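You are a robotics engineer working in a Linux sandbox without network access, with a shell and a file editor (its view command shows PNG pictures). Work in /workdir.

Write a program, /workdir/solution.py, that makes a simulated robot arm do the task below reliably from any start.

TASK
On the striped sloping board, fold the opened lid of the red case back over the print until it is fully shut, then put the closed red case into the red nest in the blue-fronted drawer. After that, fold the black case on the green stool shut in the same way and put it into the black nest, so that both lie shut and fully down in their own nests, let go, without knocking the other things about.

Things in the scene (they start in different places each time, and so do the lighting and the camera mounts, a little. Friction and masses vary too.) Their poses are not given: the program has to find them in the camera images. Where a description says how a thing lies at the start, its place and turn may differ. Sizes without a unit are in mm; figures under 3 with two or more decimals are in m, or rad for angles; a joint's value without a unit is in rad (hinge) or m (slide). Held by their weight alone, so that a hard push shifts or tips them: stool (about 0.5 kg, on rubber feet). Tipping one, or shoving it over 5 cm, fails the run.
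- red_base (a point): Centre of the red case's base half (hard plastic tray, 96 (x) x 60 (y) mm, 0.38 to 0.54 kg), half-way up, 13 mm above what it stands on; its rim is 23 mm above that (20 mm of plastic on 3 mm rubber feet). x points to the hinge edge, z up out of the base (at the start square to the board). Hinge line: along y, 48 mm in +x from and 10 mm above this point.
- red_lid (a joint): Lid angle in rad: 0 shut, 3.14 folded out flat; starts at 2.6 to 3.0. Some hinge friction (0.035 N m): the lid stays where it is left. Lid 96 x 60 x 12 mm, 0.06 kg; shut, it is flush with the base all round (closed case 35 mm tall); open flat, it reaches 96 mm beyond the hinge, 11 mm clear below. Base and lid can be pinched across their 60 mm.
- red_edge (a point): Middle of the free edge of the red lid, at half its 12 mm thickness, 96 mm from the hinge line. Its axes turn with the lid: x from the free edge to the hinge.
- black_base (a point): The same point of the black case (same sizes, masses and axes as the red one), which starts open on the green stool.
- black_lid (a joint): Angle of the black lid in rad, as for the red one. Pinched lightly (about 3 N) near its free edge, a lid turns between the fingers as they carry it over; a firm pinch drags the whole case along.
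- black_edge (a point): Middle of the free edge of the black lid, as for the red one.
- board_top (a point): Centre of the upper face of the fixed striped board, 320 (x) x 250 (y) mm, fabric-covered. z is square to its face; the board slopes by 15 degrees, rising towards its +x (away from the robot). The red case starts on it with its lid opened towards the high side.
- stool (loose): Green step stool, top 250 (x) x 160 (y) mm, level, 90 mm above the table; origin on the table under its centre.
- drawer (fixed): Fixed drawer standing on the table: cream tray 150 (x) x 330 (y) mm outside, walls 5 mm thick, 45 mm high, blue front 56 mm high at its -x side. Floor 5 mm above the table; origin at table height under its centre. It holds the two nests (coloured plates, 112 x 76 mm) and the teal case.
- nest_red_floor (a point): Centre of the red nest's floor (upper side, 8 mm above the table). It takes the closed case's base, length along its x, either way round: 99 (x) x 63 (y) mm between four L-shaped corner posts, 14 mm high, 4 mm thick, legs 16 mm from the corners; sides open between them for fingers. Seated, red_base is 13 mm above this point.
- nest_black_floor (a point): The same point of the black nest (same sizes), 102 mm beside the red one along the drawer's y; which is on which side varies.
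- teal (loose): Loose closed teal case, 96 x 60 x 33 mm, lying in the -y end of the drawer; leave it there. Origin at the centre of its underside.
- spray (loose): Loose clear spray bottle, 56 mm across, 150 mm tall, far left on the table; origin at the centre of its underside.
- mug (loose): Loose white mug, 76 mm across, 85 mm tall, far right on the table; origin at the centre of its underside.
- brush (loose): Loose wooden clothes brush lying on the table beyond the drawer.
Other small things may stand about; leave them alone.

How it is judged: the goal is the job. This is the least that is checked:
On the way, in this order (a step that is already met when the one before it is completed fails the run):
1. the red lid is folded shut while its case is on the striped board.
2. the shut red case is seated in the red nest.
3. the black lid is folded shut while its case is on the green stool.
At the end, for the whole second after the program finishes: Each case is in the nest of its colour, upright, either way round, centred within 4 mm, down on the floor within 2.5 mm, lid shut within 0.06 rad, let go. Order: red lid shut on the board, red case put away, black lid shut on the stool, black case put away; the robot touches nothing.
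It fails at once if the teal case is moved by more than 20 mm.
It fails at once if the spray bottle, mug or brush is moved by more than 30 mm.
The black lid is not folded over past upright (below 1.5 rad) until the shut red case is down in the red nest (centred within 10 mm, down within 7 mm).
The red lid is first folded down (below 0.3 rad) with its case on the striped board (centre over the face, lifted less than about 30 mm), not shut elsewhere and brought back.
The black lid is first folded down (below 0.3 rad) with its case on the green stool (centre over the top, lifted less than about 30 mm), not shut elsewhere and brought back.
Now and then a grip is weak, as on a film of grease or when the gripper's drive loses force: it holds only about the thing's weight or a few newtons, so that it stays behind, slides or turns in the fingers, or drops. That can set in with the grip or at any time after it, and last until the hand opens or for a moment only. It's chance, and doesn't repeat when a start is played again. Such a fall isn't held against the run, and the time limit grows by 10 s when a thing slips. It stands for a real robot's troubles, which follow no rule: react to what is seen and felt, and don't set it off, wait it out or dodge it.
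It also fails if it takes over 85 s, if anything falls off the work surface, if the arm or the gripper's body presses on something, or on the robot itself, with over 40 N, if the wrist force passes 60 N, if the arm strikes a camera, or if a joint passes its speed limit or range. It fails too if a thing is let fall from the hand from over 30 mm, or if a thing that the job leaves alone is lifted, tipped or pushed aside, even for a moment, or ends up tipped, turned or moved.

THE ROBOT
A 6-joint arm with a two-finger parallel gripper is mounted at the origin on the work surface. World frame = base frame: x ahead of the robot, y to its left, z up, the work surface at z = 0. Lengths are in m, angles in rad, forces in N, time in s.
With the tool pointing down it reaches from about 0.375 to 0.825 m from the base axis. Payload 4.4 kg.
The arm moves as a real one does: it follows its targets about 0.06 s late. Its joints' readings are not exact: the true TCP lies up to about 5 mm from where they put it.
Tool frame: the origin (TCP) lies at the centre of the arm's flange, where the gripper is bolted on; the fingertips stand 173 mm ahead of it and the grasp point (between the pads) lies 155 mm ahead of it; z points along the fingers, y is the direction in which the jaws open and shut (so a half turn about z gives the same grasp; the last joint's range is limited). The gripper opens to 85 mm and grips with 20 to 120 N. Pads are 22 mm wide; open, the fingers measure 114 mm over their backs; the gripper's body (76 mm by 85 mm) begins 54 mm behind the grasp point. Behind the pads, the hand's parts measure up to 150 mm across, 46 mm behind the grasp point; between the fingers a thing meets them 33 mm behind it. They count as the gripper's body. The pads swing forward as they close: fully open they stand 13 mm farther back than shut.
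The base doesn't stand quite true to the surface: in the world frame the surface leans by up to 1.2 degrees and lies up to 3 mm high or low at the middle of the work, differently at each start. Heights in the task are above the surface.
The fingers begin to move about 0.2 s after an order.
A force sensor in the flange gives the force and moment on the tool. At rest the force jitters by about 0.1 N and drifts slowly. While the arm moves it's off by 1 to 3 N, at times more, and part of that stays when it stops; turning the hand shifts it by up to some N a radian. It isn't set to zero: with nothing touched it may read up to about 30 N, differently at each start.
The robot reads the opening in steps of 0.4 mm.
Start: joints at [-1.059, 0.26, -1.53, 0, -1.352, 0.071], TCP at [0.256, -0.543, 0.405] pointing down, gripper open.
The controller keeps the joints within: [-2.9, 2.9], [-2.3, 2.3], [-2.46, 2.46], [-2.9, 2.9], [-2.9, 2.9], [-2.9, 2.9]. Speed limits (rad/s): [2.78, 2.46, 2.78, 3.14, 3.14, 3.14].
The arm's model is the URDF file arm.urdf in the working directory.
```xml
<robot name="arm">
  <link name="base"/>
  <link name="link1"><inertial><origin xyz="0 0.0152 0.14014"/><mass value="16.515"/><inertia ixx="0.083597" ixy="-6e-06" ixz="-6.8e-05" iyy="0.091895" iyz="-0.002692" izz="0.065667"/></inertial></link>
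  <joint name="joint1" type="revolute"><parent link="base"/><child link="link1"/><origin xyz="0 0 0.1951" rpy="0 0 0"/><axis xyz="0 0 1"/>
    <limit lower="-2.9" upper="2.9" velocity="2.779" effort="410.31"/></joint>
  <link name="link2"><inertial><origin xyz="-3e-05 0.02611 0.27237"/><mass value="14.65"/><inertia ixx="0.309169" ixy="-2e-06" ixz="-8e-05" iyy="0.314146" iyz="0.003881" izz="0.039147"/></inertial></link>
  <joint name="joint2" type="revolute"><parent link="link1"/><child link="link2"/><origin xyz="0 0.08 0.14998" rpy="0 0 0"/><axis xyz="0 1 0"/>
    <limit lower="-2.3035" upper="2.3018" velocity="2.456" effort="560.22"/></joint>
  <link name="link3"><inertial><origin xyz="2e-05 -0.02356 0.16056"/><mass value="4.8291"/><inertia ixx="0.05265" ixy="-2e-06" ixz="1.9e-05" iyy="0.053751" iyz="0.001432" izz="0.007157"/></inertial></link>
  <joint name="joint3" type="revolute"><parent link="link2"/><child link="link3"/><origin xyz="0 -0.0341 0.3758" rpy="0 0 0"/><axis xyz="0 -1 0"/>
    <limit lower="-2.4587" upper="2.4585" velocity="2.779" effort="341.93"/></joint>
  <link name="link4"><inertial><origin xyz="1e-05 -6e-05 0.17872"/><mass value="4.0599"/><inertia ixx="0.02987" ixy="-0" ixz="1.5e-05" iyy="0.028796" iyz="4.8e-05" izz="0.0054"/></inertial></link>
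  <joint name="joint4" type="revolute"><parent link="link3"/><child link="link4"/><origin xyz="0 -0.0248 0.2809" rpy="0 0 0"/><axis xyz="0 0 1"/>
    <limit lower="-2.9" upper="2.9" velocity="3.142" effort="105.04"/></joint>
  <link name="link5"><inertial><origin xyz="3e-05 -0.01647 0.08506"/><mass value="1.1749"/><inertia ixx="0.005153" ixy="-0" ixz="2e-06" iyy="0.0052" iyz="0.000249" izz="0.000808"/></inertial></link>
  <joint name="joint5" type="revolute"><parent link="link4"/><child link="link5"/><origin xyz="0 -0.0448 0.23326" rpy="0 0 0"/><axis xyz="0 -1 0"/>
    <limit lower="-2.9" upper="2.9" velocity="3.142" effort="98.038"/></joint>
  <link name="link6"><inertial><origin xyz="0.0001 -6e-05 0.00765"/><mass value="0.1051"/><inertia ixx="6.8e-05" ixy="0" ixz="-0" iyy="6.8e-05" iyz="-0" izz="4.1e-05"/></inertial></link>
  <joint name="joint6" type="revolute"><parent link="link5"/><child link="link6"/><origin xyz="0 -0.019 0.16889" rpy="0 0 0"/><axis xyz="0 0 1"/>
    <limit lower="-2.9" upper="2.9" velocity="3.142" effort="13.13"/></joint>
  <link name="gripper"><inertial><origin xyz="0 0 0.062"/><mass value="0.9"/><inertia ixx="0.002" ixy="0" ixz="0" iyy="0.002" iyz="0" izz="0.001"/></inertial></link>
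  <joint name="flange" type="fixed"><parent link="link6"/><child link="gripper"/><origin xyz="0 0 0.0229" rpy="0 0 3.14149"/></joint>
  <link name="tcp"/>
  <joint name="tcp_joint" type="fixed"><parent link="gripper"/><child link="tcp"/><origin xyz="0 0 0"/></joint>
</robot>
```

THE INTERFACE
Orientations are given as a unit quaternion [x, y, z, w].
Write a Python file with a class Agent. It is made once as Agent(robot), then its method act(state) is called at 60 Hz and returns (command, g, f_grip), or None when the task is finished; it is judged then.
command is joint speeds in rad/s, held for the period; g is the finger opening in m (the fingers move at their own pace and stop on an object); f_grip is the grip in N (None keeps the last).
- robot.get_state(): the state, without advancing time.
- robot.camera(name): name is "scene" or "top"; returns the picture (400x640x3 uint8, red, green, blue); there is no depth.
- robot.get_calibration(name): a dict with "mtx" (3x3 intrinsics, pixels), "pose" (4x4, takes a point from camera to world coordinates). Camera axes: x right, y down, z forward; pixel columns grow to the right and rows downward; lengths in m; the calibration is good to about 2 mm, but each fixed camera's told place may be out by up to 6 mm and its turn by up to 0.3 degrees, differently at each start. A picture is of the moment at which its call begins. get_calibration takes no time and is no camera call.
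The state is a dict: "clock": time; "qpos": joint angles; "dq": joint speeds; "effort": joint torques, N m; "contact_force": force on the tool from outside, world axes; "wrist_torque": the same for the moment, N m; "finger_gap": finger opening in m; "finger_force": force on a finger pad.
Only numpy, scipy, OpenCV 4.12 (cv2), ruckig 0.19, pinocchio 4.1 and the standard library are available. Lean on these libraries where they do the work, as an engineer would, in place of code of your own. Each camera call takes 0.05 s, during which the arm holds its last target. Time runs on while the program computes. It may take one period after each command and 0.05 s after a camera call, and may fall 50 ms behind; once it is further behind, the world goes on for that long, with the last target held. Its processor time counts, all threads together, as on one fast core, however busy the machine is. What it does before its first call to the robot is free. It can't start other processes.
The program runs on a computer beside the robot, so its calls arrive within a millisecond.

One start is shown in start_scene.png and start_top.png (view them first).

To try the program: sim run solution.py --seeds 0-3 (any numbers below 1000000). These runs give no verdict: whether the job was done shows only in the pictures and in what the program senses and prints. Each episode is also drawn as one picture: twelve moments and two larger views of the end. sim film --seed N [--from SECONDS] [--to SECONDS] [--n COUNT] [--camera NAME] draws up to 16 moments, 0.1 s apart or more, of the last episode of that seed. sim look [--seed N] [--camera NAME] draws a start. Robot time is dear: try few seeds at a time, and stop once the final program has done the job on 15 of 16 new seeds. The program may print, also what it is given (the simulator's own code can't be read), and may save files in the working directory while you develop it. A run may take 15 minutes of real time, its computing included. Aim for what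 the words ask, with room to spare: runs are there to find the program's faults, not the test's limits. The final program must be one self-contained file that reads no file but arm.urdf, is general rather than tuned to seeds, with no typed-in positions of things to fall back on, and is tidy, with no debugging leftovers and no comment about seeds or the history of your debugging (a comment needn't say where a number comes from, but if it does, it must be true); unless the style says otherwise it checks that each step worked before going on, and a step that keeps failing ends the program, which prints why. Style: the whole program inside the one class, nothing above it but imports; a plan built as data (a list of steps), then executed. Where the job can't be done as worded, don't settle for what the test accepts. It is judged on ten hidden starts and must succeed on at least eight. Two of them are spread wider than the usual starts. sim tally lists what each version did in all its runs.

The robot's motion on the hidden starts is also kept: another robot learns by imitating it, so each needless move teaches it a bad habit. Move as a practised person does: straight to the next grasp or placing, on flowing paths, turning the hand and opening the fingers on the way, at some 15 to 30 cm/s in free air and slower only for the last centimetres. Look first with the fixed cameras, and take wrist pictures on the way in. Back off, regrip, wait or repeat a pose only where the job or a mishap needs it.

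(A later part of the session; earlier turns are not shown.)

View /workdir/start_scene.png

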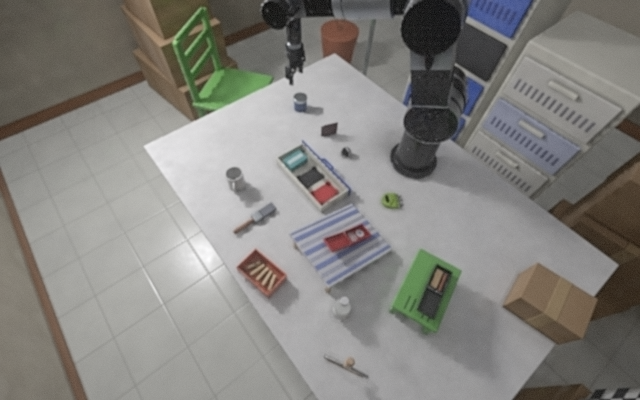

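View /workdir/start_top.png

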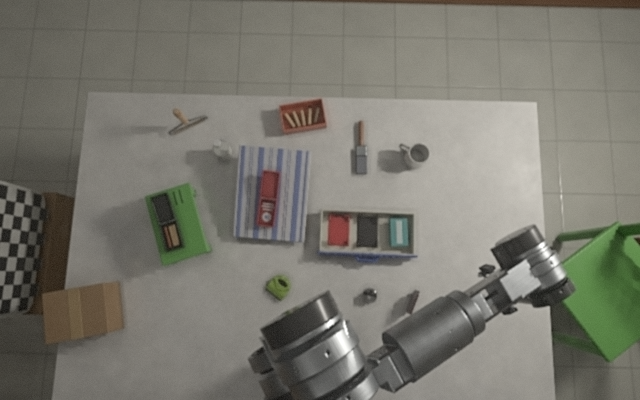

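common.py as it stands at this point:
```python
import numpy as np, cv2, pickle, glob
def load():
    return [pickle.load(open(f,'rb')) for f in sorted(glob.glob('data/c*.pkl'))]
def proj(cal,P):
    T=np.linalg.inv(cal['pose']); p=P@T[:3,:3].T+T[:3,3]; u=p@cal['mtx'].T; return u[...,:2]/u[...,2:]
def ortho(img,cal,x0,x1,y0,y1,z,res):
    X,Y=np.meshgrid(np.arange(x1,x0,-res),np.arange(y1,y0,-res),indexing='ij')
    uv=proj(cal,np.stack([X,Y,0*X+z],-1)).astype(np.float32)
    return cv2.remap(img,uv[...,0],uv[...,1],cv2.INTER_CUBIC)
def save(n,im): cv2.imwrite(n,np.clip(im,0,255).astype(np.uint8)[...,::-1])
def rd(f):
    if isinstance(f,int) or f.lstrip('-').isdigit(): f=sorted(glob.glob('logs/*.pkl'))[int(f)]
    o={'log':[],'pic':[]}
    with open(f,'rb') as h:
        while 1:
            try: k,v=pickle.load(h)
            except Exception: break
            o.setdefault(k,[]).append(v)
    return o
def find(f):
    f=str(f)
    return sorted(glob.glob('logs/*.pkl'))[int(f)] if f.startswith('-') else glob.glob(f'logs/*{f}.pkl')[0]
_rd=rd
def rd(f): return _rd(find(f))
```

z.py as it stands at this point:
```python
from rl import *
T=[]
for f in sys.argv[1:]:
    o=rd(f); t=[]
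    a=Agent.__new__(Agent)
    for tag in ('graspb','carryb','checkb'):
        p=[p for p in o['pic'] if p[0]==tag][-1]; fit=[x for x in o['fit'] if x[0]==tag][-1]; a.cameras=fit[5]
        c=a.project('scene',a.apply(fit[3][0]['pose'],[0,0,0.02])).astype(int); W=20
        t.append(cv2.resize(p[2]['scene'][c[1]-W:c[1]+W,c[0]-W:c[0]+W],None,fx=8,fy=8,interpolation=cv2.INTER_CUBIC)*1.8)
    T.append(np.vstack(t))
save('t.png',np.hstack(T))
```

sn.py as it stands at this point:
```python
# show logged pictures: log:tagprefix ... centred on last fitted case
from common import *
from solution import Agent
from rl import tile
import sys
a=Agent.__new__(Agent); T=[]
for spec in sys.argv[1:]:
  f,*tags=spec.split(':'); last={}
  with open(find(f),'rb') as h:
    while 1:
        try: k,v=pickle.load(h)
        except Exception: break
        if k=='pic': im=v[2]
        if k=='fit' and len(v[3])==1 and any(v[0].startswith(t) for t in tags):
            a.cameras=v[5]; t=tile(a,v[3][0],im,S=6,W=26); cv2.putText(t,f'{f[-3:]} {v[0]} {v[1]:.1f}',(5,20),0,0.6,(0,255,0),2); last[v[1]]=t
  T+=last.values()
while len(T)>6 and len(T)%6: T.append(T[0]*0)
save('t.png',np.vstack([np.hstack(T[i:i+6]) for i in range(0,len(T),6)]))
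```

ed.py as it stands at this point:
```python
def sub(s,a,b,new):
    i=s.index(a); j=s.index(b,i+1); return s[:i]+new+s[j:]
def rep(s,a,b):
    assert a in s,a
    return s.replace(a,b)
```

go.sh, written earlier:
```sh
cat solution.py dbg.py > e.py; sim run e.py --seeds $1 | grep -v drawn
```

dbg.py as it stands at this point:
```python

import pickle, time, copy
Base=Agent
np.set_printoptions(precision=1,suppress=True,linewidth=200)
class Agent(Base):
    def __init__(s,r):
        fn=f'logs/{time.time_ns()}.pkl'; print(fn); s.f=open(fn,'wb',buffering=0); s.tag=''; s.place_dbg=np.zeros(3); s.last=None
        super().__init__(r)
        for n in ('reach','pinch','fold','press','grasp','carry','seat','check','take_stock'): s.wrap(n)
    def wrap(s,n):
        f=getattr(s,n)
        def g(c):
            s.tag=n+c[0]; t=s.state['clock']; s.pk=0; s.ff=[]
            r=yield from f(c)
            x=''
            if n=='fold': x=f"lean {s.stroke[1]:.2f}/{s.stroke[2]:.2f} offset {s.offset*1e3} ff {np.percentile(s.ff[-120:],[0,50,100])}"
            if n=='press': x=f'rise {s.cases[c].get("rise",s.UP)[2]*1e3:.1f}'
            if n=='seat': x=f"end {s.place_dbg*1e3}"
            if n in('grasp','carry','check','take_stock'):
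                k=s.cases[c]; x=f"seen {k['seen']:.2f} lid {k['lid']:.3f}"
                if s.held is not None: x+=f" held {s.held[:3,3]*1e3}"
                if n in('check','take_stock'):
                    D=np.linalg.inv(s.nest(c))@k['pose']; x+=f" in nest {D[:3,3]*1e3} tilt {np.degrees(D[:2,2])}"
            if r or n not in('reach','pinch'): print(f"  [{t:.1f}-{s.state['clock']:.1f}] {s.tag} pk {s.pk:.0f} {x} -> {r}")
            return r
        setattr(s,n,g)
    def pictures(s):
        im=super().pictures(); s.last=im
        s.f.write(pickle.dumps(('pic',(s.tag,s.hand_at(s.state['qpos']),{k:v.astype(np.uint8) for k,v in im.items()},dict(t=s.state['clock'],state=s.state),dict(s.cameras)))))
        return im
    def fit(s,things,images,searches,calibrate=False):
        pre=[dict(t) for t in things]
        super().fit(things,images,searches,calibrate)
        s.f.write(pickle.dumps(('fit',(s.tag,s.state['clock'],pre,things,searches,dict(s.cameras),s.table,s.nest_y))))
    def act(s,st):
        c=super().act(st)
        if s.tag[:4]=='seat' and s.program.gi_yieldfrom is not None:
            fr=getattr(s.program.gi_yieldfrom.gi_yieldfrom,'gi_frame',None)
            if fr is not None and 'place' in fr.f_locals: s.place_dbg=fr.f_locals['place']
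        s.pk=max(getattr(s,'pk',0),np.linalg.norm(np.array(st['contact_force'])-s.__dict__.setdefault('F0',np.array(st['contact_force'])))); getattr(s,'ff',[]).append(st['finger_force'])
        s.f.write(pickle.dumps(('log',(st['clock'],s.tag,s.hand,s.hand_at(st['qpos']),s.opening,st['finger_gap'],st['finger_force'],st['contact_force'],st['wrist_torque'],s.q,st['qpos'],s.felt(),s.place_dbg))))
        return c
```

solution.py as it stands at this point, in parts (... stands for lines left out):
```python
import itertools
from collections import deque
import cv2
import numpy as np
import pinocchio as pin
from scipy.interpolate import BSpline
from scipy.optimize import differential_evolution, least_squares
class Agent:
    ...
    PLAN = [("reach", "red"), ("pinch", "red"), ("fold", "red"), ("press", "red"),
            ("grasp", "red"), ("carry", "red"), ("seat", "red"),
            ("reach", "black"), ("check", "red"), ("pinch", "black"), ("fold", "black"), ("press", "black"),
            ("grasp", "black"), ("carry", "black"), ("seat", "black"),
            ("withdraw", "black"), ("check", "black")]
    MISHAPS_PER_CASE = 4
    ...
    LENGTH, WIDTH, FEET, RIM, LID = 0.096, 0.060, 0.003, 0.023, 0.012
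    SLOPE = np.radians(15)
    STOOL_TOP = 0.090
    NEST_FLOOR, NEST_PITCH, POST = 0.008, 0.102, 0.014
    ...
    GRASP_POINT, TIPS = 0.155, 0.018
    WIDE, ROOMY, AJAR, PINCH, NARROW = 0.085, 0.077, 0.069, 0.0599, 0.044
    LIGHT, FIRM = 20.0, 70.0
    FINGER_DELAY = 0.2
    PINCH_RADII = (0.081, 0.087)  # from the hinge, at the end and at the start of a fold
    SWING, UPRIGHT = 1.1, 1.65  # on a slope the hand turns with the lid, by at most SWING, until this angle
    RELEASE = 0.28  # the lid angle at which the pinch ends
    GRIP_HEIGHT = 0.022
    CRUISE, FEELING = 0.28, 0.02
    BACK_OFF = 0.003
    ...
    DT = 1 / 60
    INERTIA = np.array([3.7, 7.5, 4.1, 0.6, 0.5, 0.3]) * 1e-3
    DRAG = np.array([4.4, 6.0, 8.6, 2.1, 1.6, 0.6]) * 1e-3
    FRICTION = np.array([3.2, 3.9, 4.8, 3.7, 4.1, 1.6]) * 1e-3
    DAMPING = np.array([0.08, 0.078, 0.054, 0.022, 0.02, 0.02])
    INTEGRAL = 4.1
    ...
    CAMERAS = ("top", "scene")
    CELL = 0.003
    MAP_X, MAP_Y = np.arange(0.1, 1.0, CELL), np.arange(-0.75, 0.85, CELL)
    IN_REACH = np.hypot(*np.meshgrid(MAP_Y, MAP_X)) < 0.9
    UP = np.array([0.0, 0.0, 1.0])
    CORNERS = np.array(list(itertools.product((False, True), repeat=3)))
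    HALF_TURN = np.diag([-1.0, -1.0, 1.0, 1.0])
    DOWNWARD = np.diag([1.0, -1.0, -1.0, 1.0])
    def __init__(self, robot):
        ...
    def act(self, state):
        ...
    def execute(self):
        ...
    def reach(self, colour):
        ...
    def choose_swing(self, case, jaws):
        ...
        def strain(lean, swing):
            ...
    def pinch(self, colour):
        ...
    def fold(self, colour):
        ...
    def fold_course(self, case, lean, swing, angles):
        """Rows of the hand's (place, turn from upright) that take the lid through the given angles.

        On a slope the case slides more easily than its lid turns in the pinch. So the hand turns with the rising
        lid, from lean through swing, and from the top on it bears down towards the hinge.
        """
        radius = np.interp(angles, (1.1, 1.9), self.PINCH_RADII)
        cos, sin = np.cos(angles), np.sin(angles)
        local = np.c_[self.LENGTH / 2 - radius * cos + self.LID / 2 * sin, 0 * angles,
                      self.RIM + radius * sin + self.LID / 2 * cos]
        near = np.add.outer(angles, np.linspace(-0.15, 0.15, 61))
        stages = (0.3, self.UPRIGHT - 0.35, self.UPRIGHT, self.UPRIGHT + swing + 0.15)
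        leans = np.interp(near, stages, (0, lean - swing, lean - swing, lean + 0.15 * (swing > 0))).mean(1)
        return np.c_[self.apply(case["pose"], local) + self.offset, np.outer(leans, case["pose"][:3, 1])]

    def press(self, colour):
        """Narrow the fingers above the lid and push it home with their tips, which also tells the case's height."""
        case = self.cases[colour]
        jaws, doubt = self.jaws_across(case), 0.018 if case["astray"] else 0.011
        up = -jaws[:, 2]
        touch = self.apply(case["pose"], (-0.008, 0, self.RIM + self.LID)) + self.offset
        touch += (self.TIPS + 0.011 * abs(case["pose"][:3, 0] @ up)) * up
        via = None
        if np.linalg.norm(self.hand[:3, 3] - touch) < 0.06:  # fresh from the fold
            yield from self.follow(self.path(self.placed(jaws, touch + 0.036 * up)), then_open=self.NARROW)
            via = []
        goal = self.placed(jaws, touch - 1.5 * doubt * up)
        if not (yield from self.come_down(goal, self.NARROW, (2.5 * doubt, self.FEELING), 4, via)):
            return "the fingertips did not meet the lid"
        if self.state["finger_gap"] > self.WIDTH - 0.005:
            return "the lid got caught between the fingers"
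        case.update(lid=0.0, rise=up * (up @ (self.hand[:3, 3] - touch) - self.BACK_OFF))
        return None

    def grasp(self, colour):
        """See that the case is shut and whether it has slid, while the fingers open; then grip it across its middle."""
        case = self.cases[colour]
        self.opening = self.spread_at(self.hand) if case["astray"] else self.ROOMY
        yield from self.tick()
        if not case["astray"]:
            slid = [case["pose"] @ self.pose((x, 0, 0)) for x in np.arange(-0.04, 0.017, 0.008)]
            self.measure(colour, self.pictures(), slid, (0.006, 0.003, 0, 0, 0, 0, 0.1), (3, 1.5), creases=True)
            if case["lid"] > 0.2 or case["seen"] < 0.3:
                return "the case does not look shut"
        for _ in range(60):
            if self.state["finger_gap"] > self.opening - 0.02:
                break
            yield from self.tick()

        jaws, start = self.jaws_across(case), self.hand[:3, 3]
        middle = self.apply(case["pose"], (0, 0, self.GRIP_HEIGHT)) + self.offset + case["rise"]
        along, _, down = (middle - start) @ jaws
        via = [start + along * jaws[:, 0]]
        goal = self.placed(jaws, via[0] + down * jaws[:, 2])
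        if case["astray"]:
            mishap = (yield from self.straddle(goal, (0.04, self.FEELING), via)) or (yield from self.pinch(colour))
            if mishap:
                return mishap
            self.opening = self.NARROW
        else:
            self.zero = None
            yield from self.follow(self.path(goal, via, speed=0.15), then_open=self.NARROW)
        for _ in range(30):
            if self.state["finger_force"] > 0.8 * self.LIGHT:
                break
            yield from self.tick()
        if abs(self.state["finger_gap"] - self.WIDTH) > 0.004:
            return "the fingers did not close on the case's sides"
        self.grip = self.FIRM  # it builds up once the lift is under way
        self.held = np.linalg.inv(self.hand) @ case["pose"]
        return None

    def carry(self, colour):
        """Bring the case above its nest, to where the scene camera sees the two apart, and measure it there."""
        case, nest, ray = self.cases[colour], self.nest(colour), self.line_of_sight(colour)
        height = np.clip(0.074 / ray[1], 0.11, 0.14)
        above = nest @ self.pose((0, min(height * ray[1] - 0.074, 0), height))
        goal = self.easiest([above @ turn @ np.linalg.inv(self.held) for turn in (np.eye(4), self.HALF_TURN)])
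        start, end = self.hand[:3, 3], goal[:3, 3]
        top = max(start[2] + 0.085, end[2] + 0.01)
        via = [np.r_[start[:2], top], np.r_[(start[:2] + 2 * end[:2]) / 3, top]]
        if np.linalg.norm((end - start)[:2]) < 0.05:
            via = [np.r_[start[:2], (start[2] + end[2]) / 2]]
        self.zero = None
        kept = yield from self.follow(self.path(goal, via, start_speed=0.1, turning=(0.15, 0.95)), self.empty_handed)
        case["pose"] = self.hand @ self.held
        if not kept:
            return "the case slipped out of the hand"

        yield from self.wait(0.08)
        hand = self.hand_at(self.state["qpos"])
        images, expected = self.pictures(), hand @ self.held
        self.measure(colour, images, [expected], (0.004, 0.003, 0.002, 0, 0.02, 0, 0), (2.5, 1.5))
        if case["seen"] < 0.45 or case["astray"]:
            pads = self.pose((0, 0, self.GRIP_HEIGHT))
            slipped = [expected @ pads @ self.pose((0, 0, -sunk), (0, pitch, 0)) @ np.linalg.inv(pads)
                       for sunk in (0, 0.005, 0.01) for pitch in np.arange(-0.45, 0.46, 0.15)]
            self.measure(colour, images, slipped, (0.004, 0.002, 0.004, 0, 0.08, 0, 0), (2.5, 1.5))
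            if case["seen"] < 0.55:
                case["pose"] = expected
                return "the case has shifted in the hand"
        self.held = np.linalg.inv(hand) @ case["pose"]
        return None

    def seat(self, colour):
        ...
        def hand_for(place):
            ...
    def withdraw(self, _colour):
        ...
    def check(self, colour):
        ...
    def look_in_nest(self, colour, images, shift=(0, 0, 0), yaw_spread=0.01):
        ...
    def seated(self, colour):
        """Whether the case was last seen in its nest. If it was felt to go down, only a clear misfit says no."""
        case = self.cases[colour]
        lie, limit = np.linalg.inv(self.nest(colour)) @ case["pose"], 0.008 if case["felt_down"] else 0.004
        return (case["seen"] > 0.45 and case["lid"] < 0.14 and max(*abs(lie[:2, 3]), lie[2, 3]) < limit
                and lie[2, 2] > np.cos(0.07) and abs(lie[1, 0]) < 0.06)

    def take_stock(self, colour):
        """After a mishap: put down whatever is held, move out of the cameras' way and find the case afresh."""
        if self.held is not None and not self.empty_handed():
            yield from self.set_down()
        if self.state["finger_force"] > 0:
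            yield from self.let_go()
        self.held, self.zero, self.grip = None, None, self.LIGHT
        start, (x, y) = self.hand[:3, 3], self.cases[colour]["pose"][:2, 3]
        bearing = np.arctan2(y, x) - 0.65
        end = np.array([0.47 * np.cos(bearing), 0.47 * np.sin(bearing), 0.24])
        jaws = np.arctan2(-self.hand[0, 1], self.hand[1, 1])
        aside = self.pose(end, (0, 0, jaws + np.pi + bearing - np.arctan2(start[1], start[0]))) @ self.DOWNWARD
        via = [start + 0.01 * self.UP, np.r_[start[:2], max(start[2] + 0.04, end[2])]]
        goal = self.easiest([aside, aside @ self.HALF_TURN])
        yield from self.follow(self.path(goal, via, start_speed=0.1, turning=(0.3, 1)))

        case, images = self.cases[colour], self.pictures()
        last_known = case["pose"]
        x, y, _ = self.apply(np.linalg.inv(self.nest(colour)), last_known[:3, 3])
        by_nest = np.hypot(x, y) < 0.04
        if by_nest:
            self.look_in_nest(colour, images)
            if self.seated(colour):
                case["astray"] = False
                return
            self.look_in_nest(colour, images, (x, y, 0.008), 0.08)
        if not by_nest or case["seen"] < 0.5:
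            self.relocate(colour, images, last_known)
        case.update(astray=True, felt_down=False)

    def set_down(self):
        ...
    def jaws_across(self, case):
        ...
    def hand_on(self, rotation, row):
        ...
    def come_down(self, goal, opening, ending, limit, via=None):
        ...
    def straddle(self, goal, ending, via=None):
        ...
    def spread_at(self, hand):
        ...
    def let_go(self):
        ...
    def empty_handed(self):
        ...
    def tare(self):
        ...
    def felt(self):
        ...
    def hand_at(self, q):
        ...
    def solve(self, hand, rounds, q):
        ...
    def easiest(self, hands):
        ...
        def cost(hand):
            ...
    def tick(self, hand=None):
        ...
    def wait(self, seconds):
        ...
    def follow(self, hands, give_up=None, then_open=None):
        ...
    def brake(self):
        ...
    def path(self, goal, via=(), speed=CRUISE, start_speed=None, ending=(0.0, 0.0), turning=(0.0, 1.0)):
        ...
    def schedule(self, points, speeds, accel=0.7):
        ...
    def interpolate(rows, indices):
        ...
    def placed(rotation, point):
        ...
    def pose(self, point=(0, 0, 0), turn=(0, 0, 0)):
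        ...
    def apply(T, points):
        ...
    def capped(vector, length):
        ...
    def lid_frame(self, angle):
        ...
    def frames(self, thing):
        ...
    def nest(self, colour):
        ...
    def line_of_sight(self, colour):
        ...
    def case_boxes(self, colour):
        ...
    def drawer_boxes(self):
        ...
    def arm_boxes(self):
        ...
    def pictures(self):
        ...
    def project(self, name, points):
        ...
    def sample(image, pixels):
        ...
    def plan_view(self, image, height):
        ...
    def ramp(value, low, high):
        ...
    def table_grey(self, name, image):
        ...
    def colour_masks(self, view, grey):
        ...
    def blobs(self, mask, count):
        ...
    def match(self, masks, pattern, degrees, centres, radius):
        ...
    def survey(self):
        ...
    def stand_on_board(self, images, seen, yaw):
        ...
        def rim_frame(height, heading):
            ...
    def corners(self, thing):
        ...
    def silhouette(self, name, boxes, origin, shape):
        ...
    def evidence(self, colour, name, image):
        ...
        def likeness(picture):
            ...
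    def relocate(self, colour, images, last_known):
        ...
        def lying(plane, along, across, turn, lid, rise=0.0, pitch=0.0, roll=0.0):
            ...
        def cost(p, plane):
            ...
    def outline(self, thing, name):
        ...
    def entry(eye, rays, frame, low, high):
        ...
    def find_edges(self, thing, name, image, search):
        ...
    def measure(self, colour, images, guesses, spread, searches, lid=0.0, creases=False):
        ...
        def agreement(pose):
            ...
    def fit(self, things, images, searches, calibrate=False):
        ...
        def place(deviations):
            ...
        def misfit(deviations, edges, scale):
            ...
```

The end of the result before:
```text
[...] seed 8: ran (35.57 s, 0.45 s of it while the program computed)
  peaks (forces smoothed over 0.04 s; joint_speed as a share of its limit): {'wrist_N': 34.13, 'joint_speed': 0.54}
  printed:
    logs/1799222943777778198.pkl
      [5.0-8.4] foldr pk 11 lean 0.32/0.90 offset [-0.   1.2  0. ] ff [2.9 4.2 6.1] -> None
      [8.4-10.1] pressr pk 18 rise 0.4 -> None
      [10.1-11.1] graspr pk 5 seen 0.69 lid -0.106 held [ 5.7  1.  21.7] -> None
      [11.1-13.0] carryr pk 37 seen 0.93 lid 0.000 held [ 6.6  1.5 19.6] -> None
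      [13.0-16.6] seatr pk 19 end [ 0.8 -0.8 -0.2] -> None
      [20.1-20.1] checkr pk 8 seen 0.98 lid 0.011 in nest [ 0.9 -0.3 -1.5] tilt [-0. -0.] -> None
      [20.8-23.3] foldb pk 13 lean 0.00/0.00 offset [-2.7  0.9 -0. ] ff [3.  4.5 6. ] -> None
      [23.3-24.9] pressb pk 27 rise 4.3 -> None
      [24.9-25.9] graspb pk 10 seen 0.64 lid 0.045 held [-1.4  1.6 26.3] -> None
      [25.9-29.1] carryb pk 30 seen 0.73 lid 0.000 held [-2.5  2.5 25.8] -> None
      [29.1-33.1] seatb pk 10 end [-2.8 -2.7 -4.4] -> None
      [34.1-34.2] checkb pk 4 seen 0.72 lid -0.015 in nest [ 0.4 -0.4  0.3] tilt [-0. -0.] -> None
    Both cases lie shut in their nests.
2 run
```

```bash
cd /workdir && cat > raw.py <<'E'
from common import *
import sys
np.set_printoptions(precision=1,suppress=True,linewidth=200,floatmode='fixed',sign=' ')
L=rd(sys.argv[1])['log']; F0=L[3][7]
for i in range(4,len(L),int(sys.argv[2])):
  r=L[i]
  if float(sys.argv[3])<=r[0]<=float(sys.argv[4]): print(f"{r[0]:.2f} {r[1]:6s}",r[2][:3,3]*1e3,(r[3]-L[i-3][2])[:3,3]*1e3,f"g {r[4]*1e3:.1f} {r[5]*1e3:.1f} ff {r[6]:.1f}",np.array(r[7])-F0)
E
python raw.py 594811 3 8.0 11.6; python z.py 594811 778198; python - <<'E'
import cv2
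a=cv2.imread('/workdir/t.png'); cv2.imwrite('/workdir/t2.png',a)
E
python sn.py 594811:graspb:carryb:checkb 778198:graspb:carryb:checkb
```

View /workdir/t.png

```text
8.03 foldr  [ 498.4   41.8  106.2] [-1.3 -0.7  1.4] g 69.0 60.0 ff 4.4 [-4.6 -1.4  1.7]
8.08 pressr [ 498.4   41.8  106.1] [-0.9 -0.6  2.0] g 69.0 60.0 ff 4.2 [-6.8 -1.1  2.1]
8.13 pressr [ 498.5   41.8  106.3] [ 0.1 -0.5  2.8] g 69.0 65.8 ff 0.0 [-2.0  0.9  0.6]
8.18 pressr [ 499.0   41.7  107.2] [ 1.0 -0.3  3.4] g 69.0 68.9 ff 0.0 [-2.0  0.8 -0.3]
8.23 pressr [ 500.1   41.6  109.6] [ 1.9 -0.1  3.4] g 69.0 68.9 ff 0.0 [-1.2  0.8 -0.4]
8.28 pressr [ 502.0   41.4  113.5] [ 1.7  0.2  2.9] g 69.0 68.9 ff 0.0 [-1.8  0.7 -0.3]
8.33 pressr [ 504.7   41.1  119.0] [ 1.2  0.3  2.2] g 69.0 68.9 ff 0.0 [-1.9  1.3 -0.9]
8.38 pressr [ 508.1   40.7  126.0] [ 0.9  0.4  1.6] g 69.0 68.9 ff 0.0 [-2.2  1.2 -0.9]
8.43 pressr [ 511.9   40.3  133.7] [ 0.6  0.3  0.9] g 69.0 68.9 ff 0.0 [-2.6  1.4 -0.2]
8.48 pressr [ 515.3   39.9  140.7] [ 0.4  0.1  0.0] g 69.0 68.9 ff 0.0 [-1.8  1.4 -0.1]
8.53 pressr [ 518.0   39.6  146.2] [ 0.5 -0.0 -0.5] g 69.0 68.9 ff 0.0 [-1.7  0.9  0.9]
8.58 pressr [ 519.9   39.4  150.1] [ 0.5  0.1 -0.9] g 44.0 68.9 ff 0.0 [-1.1  1.5  1.3]
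8.63 pressr [ 521.1   39.3  152.5] [ 0.2  0.1 -1.2] g 44.0 68.9 ff 0.0 [-1.0  0.9  0.8]
8.68 pressr [ 521.6   39.2  153.5] [-0.1 -0.0 -1.3] g 44.0 68.9 ff 0.0 [-1.6  1.1  0.2]
8.73 pressr [ 521.7   39.2  153.7] [-0.4 -0.1 -1.2] g 44.0 68.9 ff 0.0 [-1.6  0.8  0.5]
8.78 pressr [ 521.7   39.2  153.6] [-0.6 -0.2 -1.1] g 44.0 67.7 ff 0.0 [-1.6  0.9  0.2]
8.83 pressr [ 521.7   39.2  152.9] [-0.7 -0.2 -1.1] g 44.0 60.8 ff 0.0 [-1.8  1.3 -0.0]
8.88 pressr [ 521.7   39.3  150.9] [-0.7 -0.2 -0.4] g 44.0 53.4 ff 0.0 [-1.6  0.9  0.1]
8.93 pressr [ 521.7   39.3  147.1] [-0.1 -0.1  1.2] g 44.0 46.1 ff 0.0 [-1.9  1.0  1.0]
8.98 pressr [ 521.7   39.4  141.8] [ 1.4  0.0  2.9] g 44.0 44.1 ff 0.0 [-1.1  1.6  1.2]
9.03 pressr [ 521.7   39.5  136.3] [ 1.9 -0.0  4.0] g 44.0 44.1 ff 0.0 [-1.5  1.3  1.2]
9.08 pressr [ 521.7   39.5  132.0] [ 1.6 -0.1  4.0] g 44.0 44.1 ff 0.0 [-1.6  1.3  0.3]
9.13 pressr [ 521.7   39.6  129.5] [ 0.9 -0.3  2.9] g 44.0 44.1 ff 0.1 [-1.4  0.8  0.1]
9.18 pressr [ 521.7   39.6  128.0] [ 0.3 -0.5  1.6] g 44.0 44.1 ff 0.1 [-1.5  1.2 -0.3]
9.23 pressr [ 521.7   39.6  127.0] [ 0.0 -0.5  0.7] g 44.0 44.1 ff 0.1 [-1.9  1.2 -0.1]
9.28 pressr [ 521.7   39.6  126.0] [ 0.1 -0.5  0.5] g 44.0 44.1 ff 0.1 [-1.6  0.6  0.4]
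9.33 pressr [ 521.7   39.6  125.0] [ 0.3 -0.2  0.7] g 44.0 44.1 ff 0.1 [-1.8  0.8  0.3]
9.38 pressr [ 521.7   39.6  124.0] [ 0.5 -0.1  0.9] g 44.0 44.1 ff 0.1 [-2.0  1.0  0.7]
9.43 pressr [ 521.7   39.6  123.0] [ 0.7  0.0  1.1] g 44.0 44.1 ff 0.1 [-2.3  0.8  0.5]
9.48 pressr [ 521.7   39.7  122.0] [ 0.7  0.2  1.2] g 44.0 44.1 ff 0.2 [-2.1  0.7  1.2]
9.53 pressr [ 521.7   39.7  121.0] [ 0.6  0.4  1.1] g 44.0 44.1 ff 0.2 [-2.0  1.4  0.8]
9.58 pressr [ 521.7   39.7  120.0] [ 0.5  0.4  1.0] g 44.0 44.1 ff 0.2 [-1.9  1.3  0.7]
9.63 pressr [ 521.7   39.7  119.0] [ 0.4  0.4  1.0] g 44.0 44.1 ff 0.2 [-2.1  1.3  1.1]
9.68 pressr [ 521.7   39.7  118.0] [ 0.4  0.4  0.9] g 44.0 44.1 ff 0.2 [-2.0  1.0  1.0]
9.73 pressr [ 521.7   39.7  117.0] [ 0.3  0.3  0.8] g 44.0 44.1 ff 0.2 [-2.3  0.9  0.5]
9.78 pressr [ 521.7   39.7  116.0] [ 0.3  0.3  0.7] g 44.0 44.1 ff 0.2 [-2.1  1.3  0.4]
9.83 pressr [ 521.7   39.8  115.0] [ 0.3  0.3  0.7] g 44.0 44.1 ff 0.2 [-2.2  1.1  0.6]
9.88 pressr [ 521.7   39.8  114.0] [ 0.4  0.3  0.7] g 44.0 44.1 ff 0.2 [-1.8  1.0  0.8]
9.93 pressr [ 521.7   39.8  113.0] [ 0.4  0.3  0.8] g 44.0 44.1 ff 1.9 [-2.5  0.9  4.1]
9.98 pressr [ 522.0   39.9  115.7] [ 0.4  0.3  1.1] g 44.0 44.1 ff 7.8 [-2.7  2.5 15.4]
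10.03 graspr [ 522.1   40.1  117.5] [ 0.3  0.1 -1.2] g 77.0 44.1 ff 2.1 [-3.8  1.3  3.5]
10.18 graspr [ 522.1   40.1  117.5] [-1.6 -0.2 -1.4] g 77.0 44.1 ff 0.0 [-2.1  1.0 -0.3]
10.23 graspr [ 522.1   40.1  117.5] [-1.3 -0.2 -0.7] g 77.0 44.1 ff 0.0 [-1.9  1.4 -0.5]
10.28 graspr [ 522.1   40.1  117.5] [ 0.1  0.0  0.8] g 77.0 49.9 ff 0.0 [-1.6  1.3  0.4]
10.33 graspr [ 522.1   40.1  117.5] [ 1.6  0.3  2.4] g 77.0 57.3 ff 0.0 [-1.7  1.0  0.0]
10.38 graspr [ 521.9   40.1  117.5] [ 2.5  0.4  3.5] g 77.0 64.2 ff 0.0 [-1.8  0.8  0.5]
10.43 graspr [ 520.9   40.2  117.2] [ 2.9  0.4  4.1] g 77.0 71.6 ff 0.0 [-1.6  0.9  0.2]
10.48 graspr [ 519.1   40.3  115.4] [ 3.4  0.5  4.6] g 77.0 76.6 ff 0.0 [-1.6  1.0  1.1]
10.53 graspr [ 517.5   40.5  111.4] [ 4.0  0.6  4.8] g 77.0 77.0 ff 0.0 [-1.3  0.8  1.9]
10.58 graspr [ 516.2   40.7  105.6] [ 3.3  0.6  4.6] g 77.0 77.0 ff 0.0 [-1.6  1.3  1.8]
10.63 graspr [ 515.4   40.9   98.5] [ 2.0  0.5  4.5] g 77.0 77.0 ff 0.0 [-2.8  0.8  2.0]
10.68 graspr [ 515.0   41.0   91.5] [ 0.9  0.3  4.1] g 77.0 77.0 ff 0.0 [-2.9  1.2  1.2]
10.73 graspr [ 514.9   41.1   85.7] [ 0.2  0.1  3.3] g 77.0 77.0 ff 0.0 [-2.2  1.1  0.2]
10.78 graspr [ 514.8   41.1   81.6] [-0.2  0.0  2.1] g 44.0 77.0 ff 0.0 [-2.3  0.8 -0.1]
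10.83 graspr [ 514.8   41.2   79.3] [-0.3 -0.1  1.0] g 44.0 77.0 ff 0.0 [-1.7  1.3  0.4]
10.88 graspr [ 514.8   41.2   78.4] [-0.3 -0.1  0.1] g 44.0 77.0 ff 0.0 [-2.0  1.2 -0.0]
10.93 graspr [ 514.8   41.2   78.3] [-0.0 -0.1 -0.4] g 44.0 77.0 ff 0.0 [-1.4  1.2  0.1]
10.98 graspr [ 514.8   41.2   78.3] [ 0.2 -0.1 -0.4] g 44.0 73.5 ff 0.0 [-1.3  1.4  0.6]
11.03 graspr [ 514.8   41.2   78.3] [ 0.3 -0.1 -0.4] g 44.0 66.6 ff 0.0 [-1.3  1.0  0.5]
11.08 carryr [ 514.8   41.2   78.3] [ 0.3 -0.1 -0.3] g 44.0 59.6 ff 20.0 [-6.0  2.8 21.6]
11.13 carryr [ 514.8   41.2   78.5] [ 0.4 -0.1 -0.2] g 44.0 59.2 ff 67.2 [-12.6   0.2  37.3]
11.18 carryr [ 514.8   41.2   79.6] [ 0.4 -0.1 -0.4] g 44.0 59.2 ff 67.5 [-12.5  -0.1  32.6]
11.23 carryr [ 514.8   41.1   82.2] [ 0.5 -0.0 -0.9] g 44.0 58.8 ff 75.8 [-2.5  1.4 -5.0]
11.28 carryr [ 514.8   40.9   86.3] [ 0.5  0.0 -1.7] g 44.0 58.8 ff 75.8 [-0.9  1.0 -5.1]
11.33 carryr [ 514.8   40.4   91.2] [-0.5  0.1 -2.6] g 44.0 58.8 ff 75.8 [-1.7  0.5 -4.9]
11.38 carryr [ 514.9   39.6   96.7] [-1.0  0.4 -2.9] g 44.0 58.8 ff 75.8 [-2.0  1.1 -5.3]
11.43 carryr [ 515.0   38.1  103.4] [-0.7  0.6 -2.6] g 44.0 58.8 ff 75.9 [-2.1  1.2 -5.3]
11.48 carryr [ 515.1   35.4  111.6] [-0.1  0.4 -2.4] g 44.0 58.8 ff 75.9 [-1.5  1.5 -5.1]
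11.53 carryr [ 515.4   31.0  120.6] [ 0.4  0.7 -2.4] g 44.0 58.8 ff 75.9 [-2.7  1.8 -4.8]
11.58 carryr [ 515.8   24.9  129.3] [ 0.8  1.2 -2.3] g 44.0 58.8 ff 75.9 [-1.6  1.9 -4.2]
```

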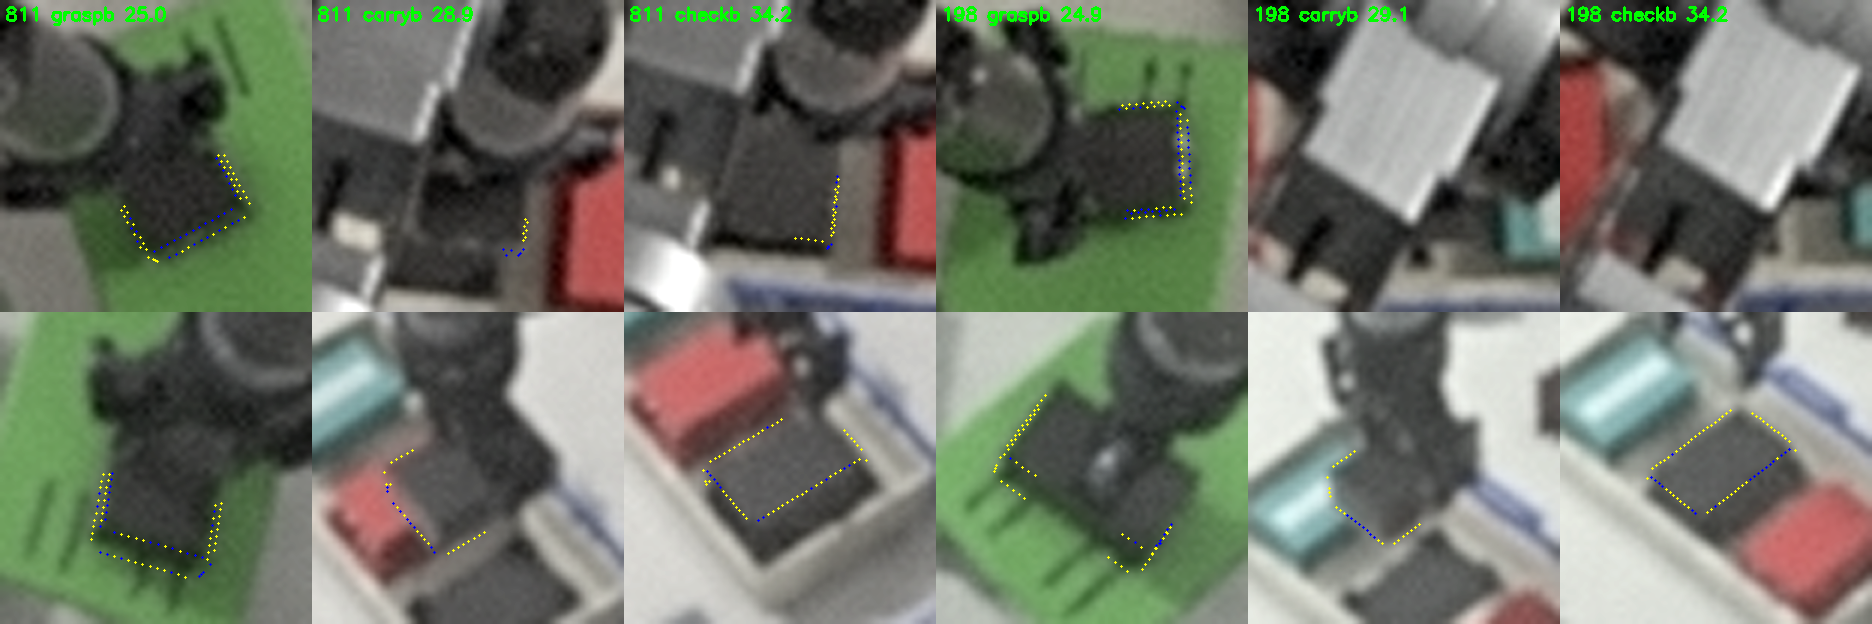

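```bash
cd /workdir && cat > p11.py <<'E'
from ed import *
s=open('solution.py').read()
s=rep(s,'''        case.update(lid=0.0, rise=up * (up @ (self.hand[:3, 3] - touch) - self.BACK_OFF))
''','''        higher = up @ (self.hand[:3, 3] - touch) - self.BACK_OFF
        case.update(lid=0.0, pose=self.pose(higher * up) @ case["pose"])
''')
s=rep(s,' + self.offset + case["rise"]',' + self.offset')
s=rep(s,'self.TIPS + 0.011 * abs','self.TIPS + 0.006 * abs')
s=rep(s,'''else self.ROOMY
        yield from self.tick()
''','''else self.ROOMY
        yield from self.wait(0.07)
''')
s=rep(s,'''        self.grip = self.FIRM  # it builds up once the lift is under way
''','')
s=rep(s,'''        kept = yield from self.follow(self.path(goal, via, start_speed=0.1, turning=(0.15, 0.95)), self.empty_handed)
''','''        hands = self.path(goal, via, start_speed=0.1, turning=(0.15, 0.95))
        yield from self.follow(hands[:11])
        self.grip = self.FIRM  # not before lift-off, as tightening drives the pads downwards
        kept = yield from self.follow(hands[11:], self.empty_handed)
''')
s=rep(s,'(0.004, 0.003, 0.002, 0, 0.02, 0, 0)','(0.004, 0.004, 0.001, 0, 0.02, 0, 0)')
s=sub(s,'''        lie, limit = np''','    def take_stock','''        lie = np.linalg.inv(self.nest(colour)) @ case["pose"]
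        aside, high = (0.01, 0.008) if case["felt_down"] else (0.004, 0.004)
        return case["seen"] > 0.45 and case["lid"] < 0.14 and abs(lie[:2, 3]).max() < aside and lie[2, 3] < high

''')
open('solution.py','w').write(s)
d=open('dbg.py').read()
d=rep(d,"""x=f'rise {s.cases[c].get(\"rise\",s.UP)[2]*1e3:.1f}'""","""x=f"rise {(s.cases[c]['pose']-s.starts[c]['pose'])[2,3]*1e3:.1f}" """)
open('dbg.py','w').write(d)
E
python p11.py; sh go.sh 10-13
```

```text
seed 10: ran (35.12 s, 0.35 s of it while the program computed)
  peaks (forces smoothed over 0.04 s; joint_speed as a share of its limit): {'wrist_N': 17.1, 'joint_speed': 0.52}
  printed:
    logs/1799223021656016954.pkl
      [5.1-8.5] foldr pk 9 lean 0.55/1.10 offset [ 0.1 -4.2  0.1] ff [3.5 4.1 5.2] -> None
      [8.5-10.2] pressr pk 24 rise 2.3 -> None
      [10.2-11.2] graspr pk 6 seen 0.76 lid -0.030 held [ 5.7 -4.7 21.3] -> None
      [11.2-13.3] carryr pk 24 seen 0.94 lid 0.000 held [ 8.3 -6.1 20.8] -> None
      [13.3-16.6] seatr pk 12 end [0.2 0.6 1.4] -> None
      [20.8-20.8] checkr pk 3 seen 1.00 lid 0.001 in nest [ 1.7 -0.3 -2.6] tilt [0. 0.] -> None
      [21.5-23.9] foldb pk 8 lean 0.00/0.00 offset [ 0.8 -4.6  0.1] ff [4.1 5.1 6.2] -> None
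      [23.9-25.4] pressb pk 18 rise 6.6 -> None
      [25.4-26.4] graspb pk 6 seen 0.52 lid -0.007 held [ 3.9 -2.1 22.1] -> None
      [26.4-29.5] carryb pk 21 seen 0.84 lid 0.000 held [-0.  -6.3 22.5] -> None
      [29.5-32.7] seatb pk 11 end [-0.7  0.2  2.9] -> None
      [33.7-33.7] checkb pk 2 seen 0.76 lid -0.014 in nest [ 0.5 -1.  -0.5] tilt [0. 0.] -> None
    Both cases lie shut in their nests.
seed 11: ran (36.58 s, 0.5 s of it while the program computed)
  peaks (forces smoothed over 0.04 s; joint_speed as a share of its limit): {'wrist_N': 24.21, 'joint_speed': 0.44}
  printed:
    logs/1799223021834599359.pkl
      [4.6-7.7] foldr pk 15 lean 0.83/1.10 offset [-0.5 -1.7 -0. ] ff [2.8 4.4 6.3] -> None
      [7.7-9.7] pressr pk 20 rise -5.1 -> None
      [9.7-10.8] graspr pk 7 seen 0.62 lid 0.068 held [ 5.7  2.2 21.3] -> None
      [10.8-12.9] carryr pk 28 seen 0.80 lid 0.000 held [ 8.4  1.4 20.3] -> None
      [12.9-16.9] seatr pk 15 end [-1.8 -4.1 -4.7] -> None
      [21.6-21.7] checkr pk 3 seen 0.98 lid -0.022 in nest [ 0.6 -0.3 -1.1] tilt [-0. -0.] -> None
      [22.4-24.7] foldb pk 11 lean 0.00/0.00 offset [ 5.2  0.7 -0.1] ff [2.8 4.3 5.9] -> None
      [24.7-26.4] pressb pk 20 rise 0.6 -> None
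      [26.4-27.4] graspb pk 7 seen 0.75 lid 0.030 held [ 1.2 -6.2 22. ] -> None
      [27.4-30.4] carryb pk 28 seen 0.90 lid 0.000 held [-4.5 -3.  21.6] -> None
      [30.4-34.1] seatb pk 21 end [ 0.9 -0.5 -1.9] -> None
      [35.2-35.2] checkb pk 2 seen 0.75 lid 0.005 in nest [-2.1 -0.9  2.2] tilt [-0. -0.] -> None
    Both cases lie shut in their nests.
seed 12: ran (35.76 s, 0.39 s of it while the program computed)
  peaks (forces smoothed over 0.04 s; joint_speed as a share of its limit): {'wrist_N': 24.36, 'joint_speed': 0.44}
  printed:
    logs/1799223021656202453.pkl
      [5.1-8.5] foldr pk 13 lean 0.61/1.10 offset [-0.9 -3.6 -0.1] ff [3.  3.7 8. ] -> None
      [8.5-10.1] pressr pk 23 rise 2.8 -> None
      [10.1-11.1] graspr pk 6 seen 0.79 lid -0.057 held [ 5.8 -3.6 21.2] -> None
      [11.1-13.5] carryr pk 34 seen 0.86 lid 0.000 held [ 7.3 -3.2 20.9] -> None
      [13.5-17.2] seatr pk 15 end [-3.1 -1.6  0.2] -> None
      [21.4-21.4] checkr pk 0 seen 0.92 lid -0.046 in nest [-3.3 -1.6 -0.3] tilt [ 0. -0.] -> None
      [22.1-24.5] foldb pk 8 lean 0.00/0.00 offset [-0.9 -3.6 -0.1] ff [3.4 4.1 6.2] -> None
      [24.5-26.0] pressb pk 23 rise 6.3 -> None
      [26.0-27.0] graspb pk 7 seen 0.73 lid 0.028 held [ 1.1 -4.2 21.9] -> None
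      [27.0-29.8] carryb pk 28 seen 0.64 lid 0.000 held [ 0.  -5.2 22.3] -> None
      [29.8-33.3] seatb pk 14 end [-0.4  0.2  0.4] -> None
      [34.3-34.4] checkb pk 1 seen 0.58 lid 0.012 in nest [-0.9 -1.9  1.2] tilt [ 0. -0.] -> None
    Both cases lie shut in their nests.
seed 13: ran (35.8 s, 0.43 s of it while the program computed)
  peaks (forces smoothed over 0.04 s; joint_speed as a share of its limit): {'wrist_N': 18.72, 'joint_speed': 0.49}
  printed:
    logs/1799223021766476046.pkl
      [5.2-8.6] foldr pk 11 lean 0.55/1.10 offset [-1.  -3.5 -0.2] ff [2.6 3.2 4.8] -> None
      [8.6-10.4] pressr pk 21 rise 0.2 -> None
      [10.4-11.4] graspr pk 7 seen 0.82 lid 0.015 held [ 5.6 -2.5 21.3] -> None
      [11.4-13.6] carryr pk 28 seen 0.88 lid 0.000 held [ 7.6 -2.2 20.4] -> None
      [13.6-16.8] seatr pk 12 end [-0.8 -0.2  6.7] -> None
      [20.6-20.6] checkr pk 3 seen 0.98 lid -0.010 in nest [0.2 1.1 0.2] tilt [ 0. -0.] -> None
      [21.4-23.8] foldb pk 10 lean 0.00/0.00 offset [-0.5 -4.6 -0.2] ff [2.9 6.5 7.5] -> None
      [23.8-25.4] pressb pk 25 rise 4.2 -> None
      [25.4-26.4] graspb pk 9 seen 0.67 lid -0.042 held [ 2.2 -5.2 21.8] -> None
      [26.4-29.4] carryb pk 18 seen 0.90 lid 0.000 held [-0.2 -3.  21.7] -> None
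      [29.4-33.4] seatb pk 14 end [-1.4 -1.4 -0.8] -> None
      [34.4-34.4] checkb pk 2 seen 0.67 lid -0.002 in nest [-0.8  0.2  0. ] tilt [ 0. -0.] -> None
    Both cases lie shut in their nests.
4 run
```

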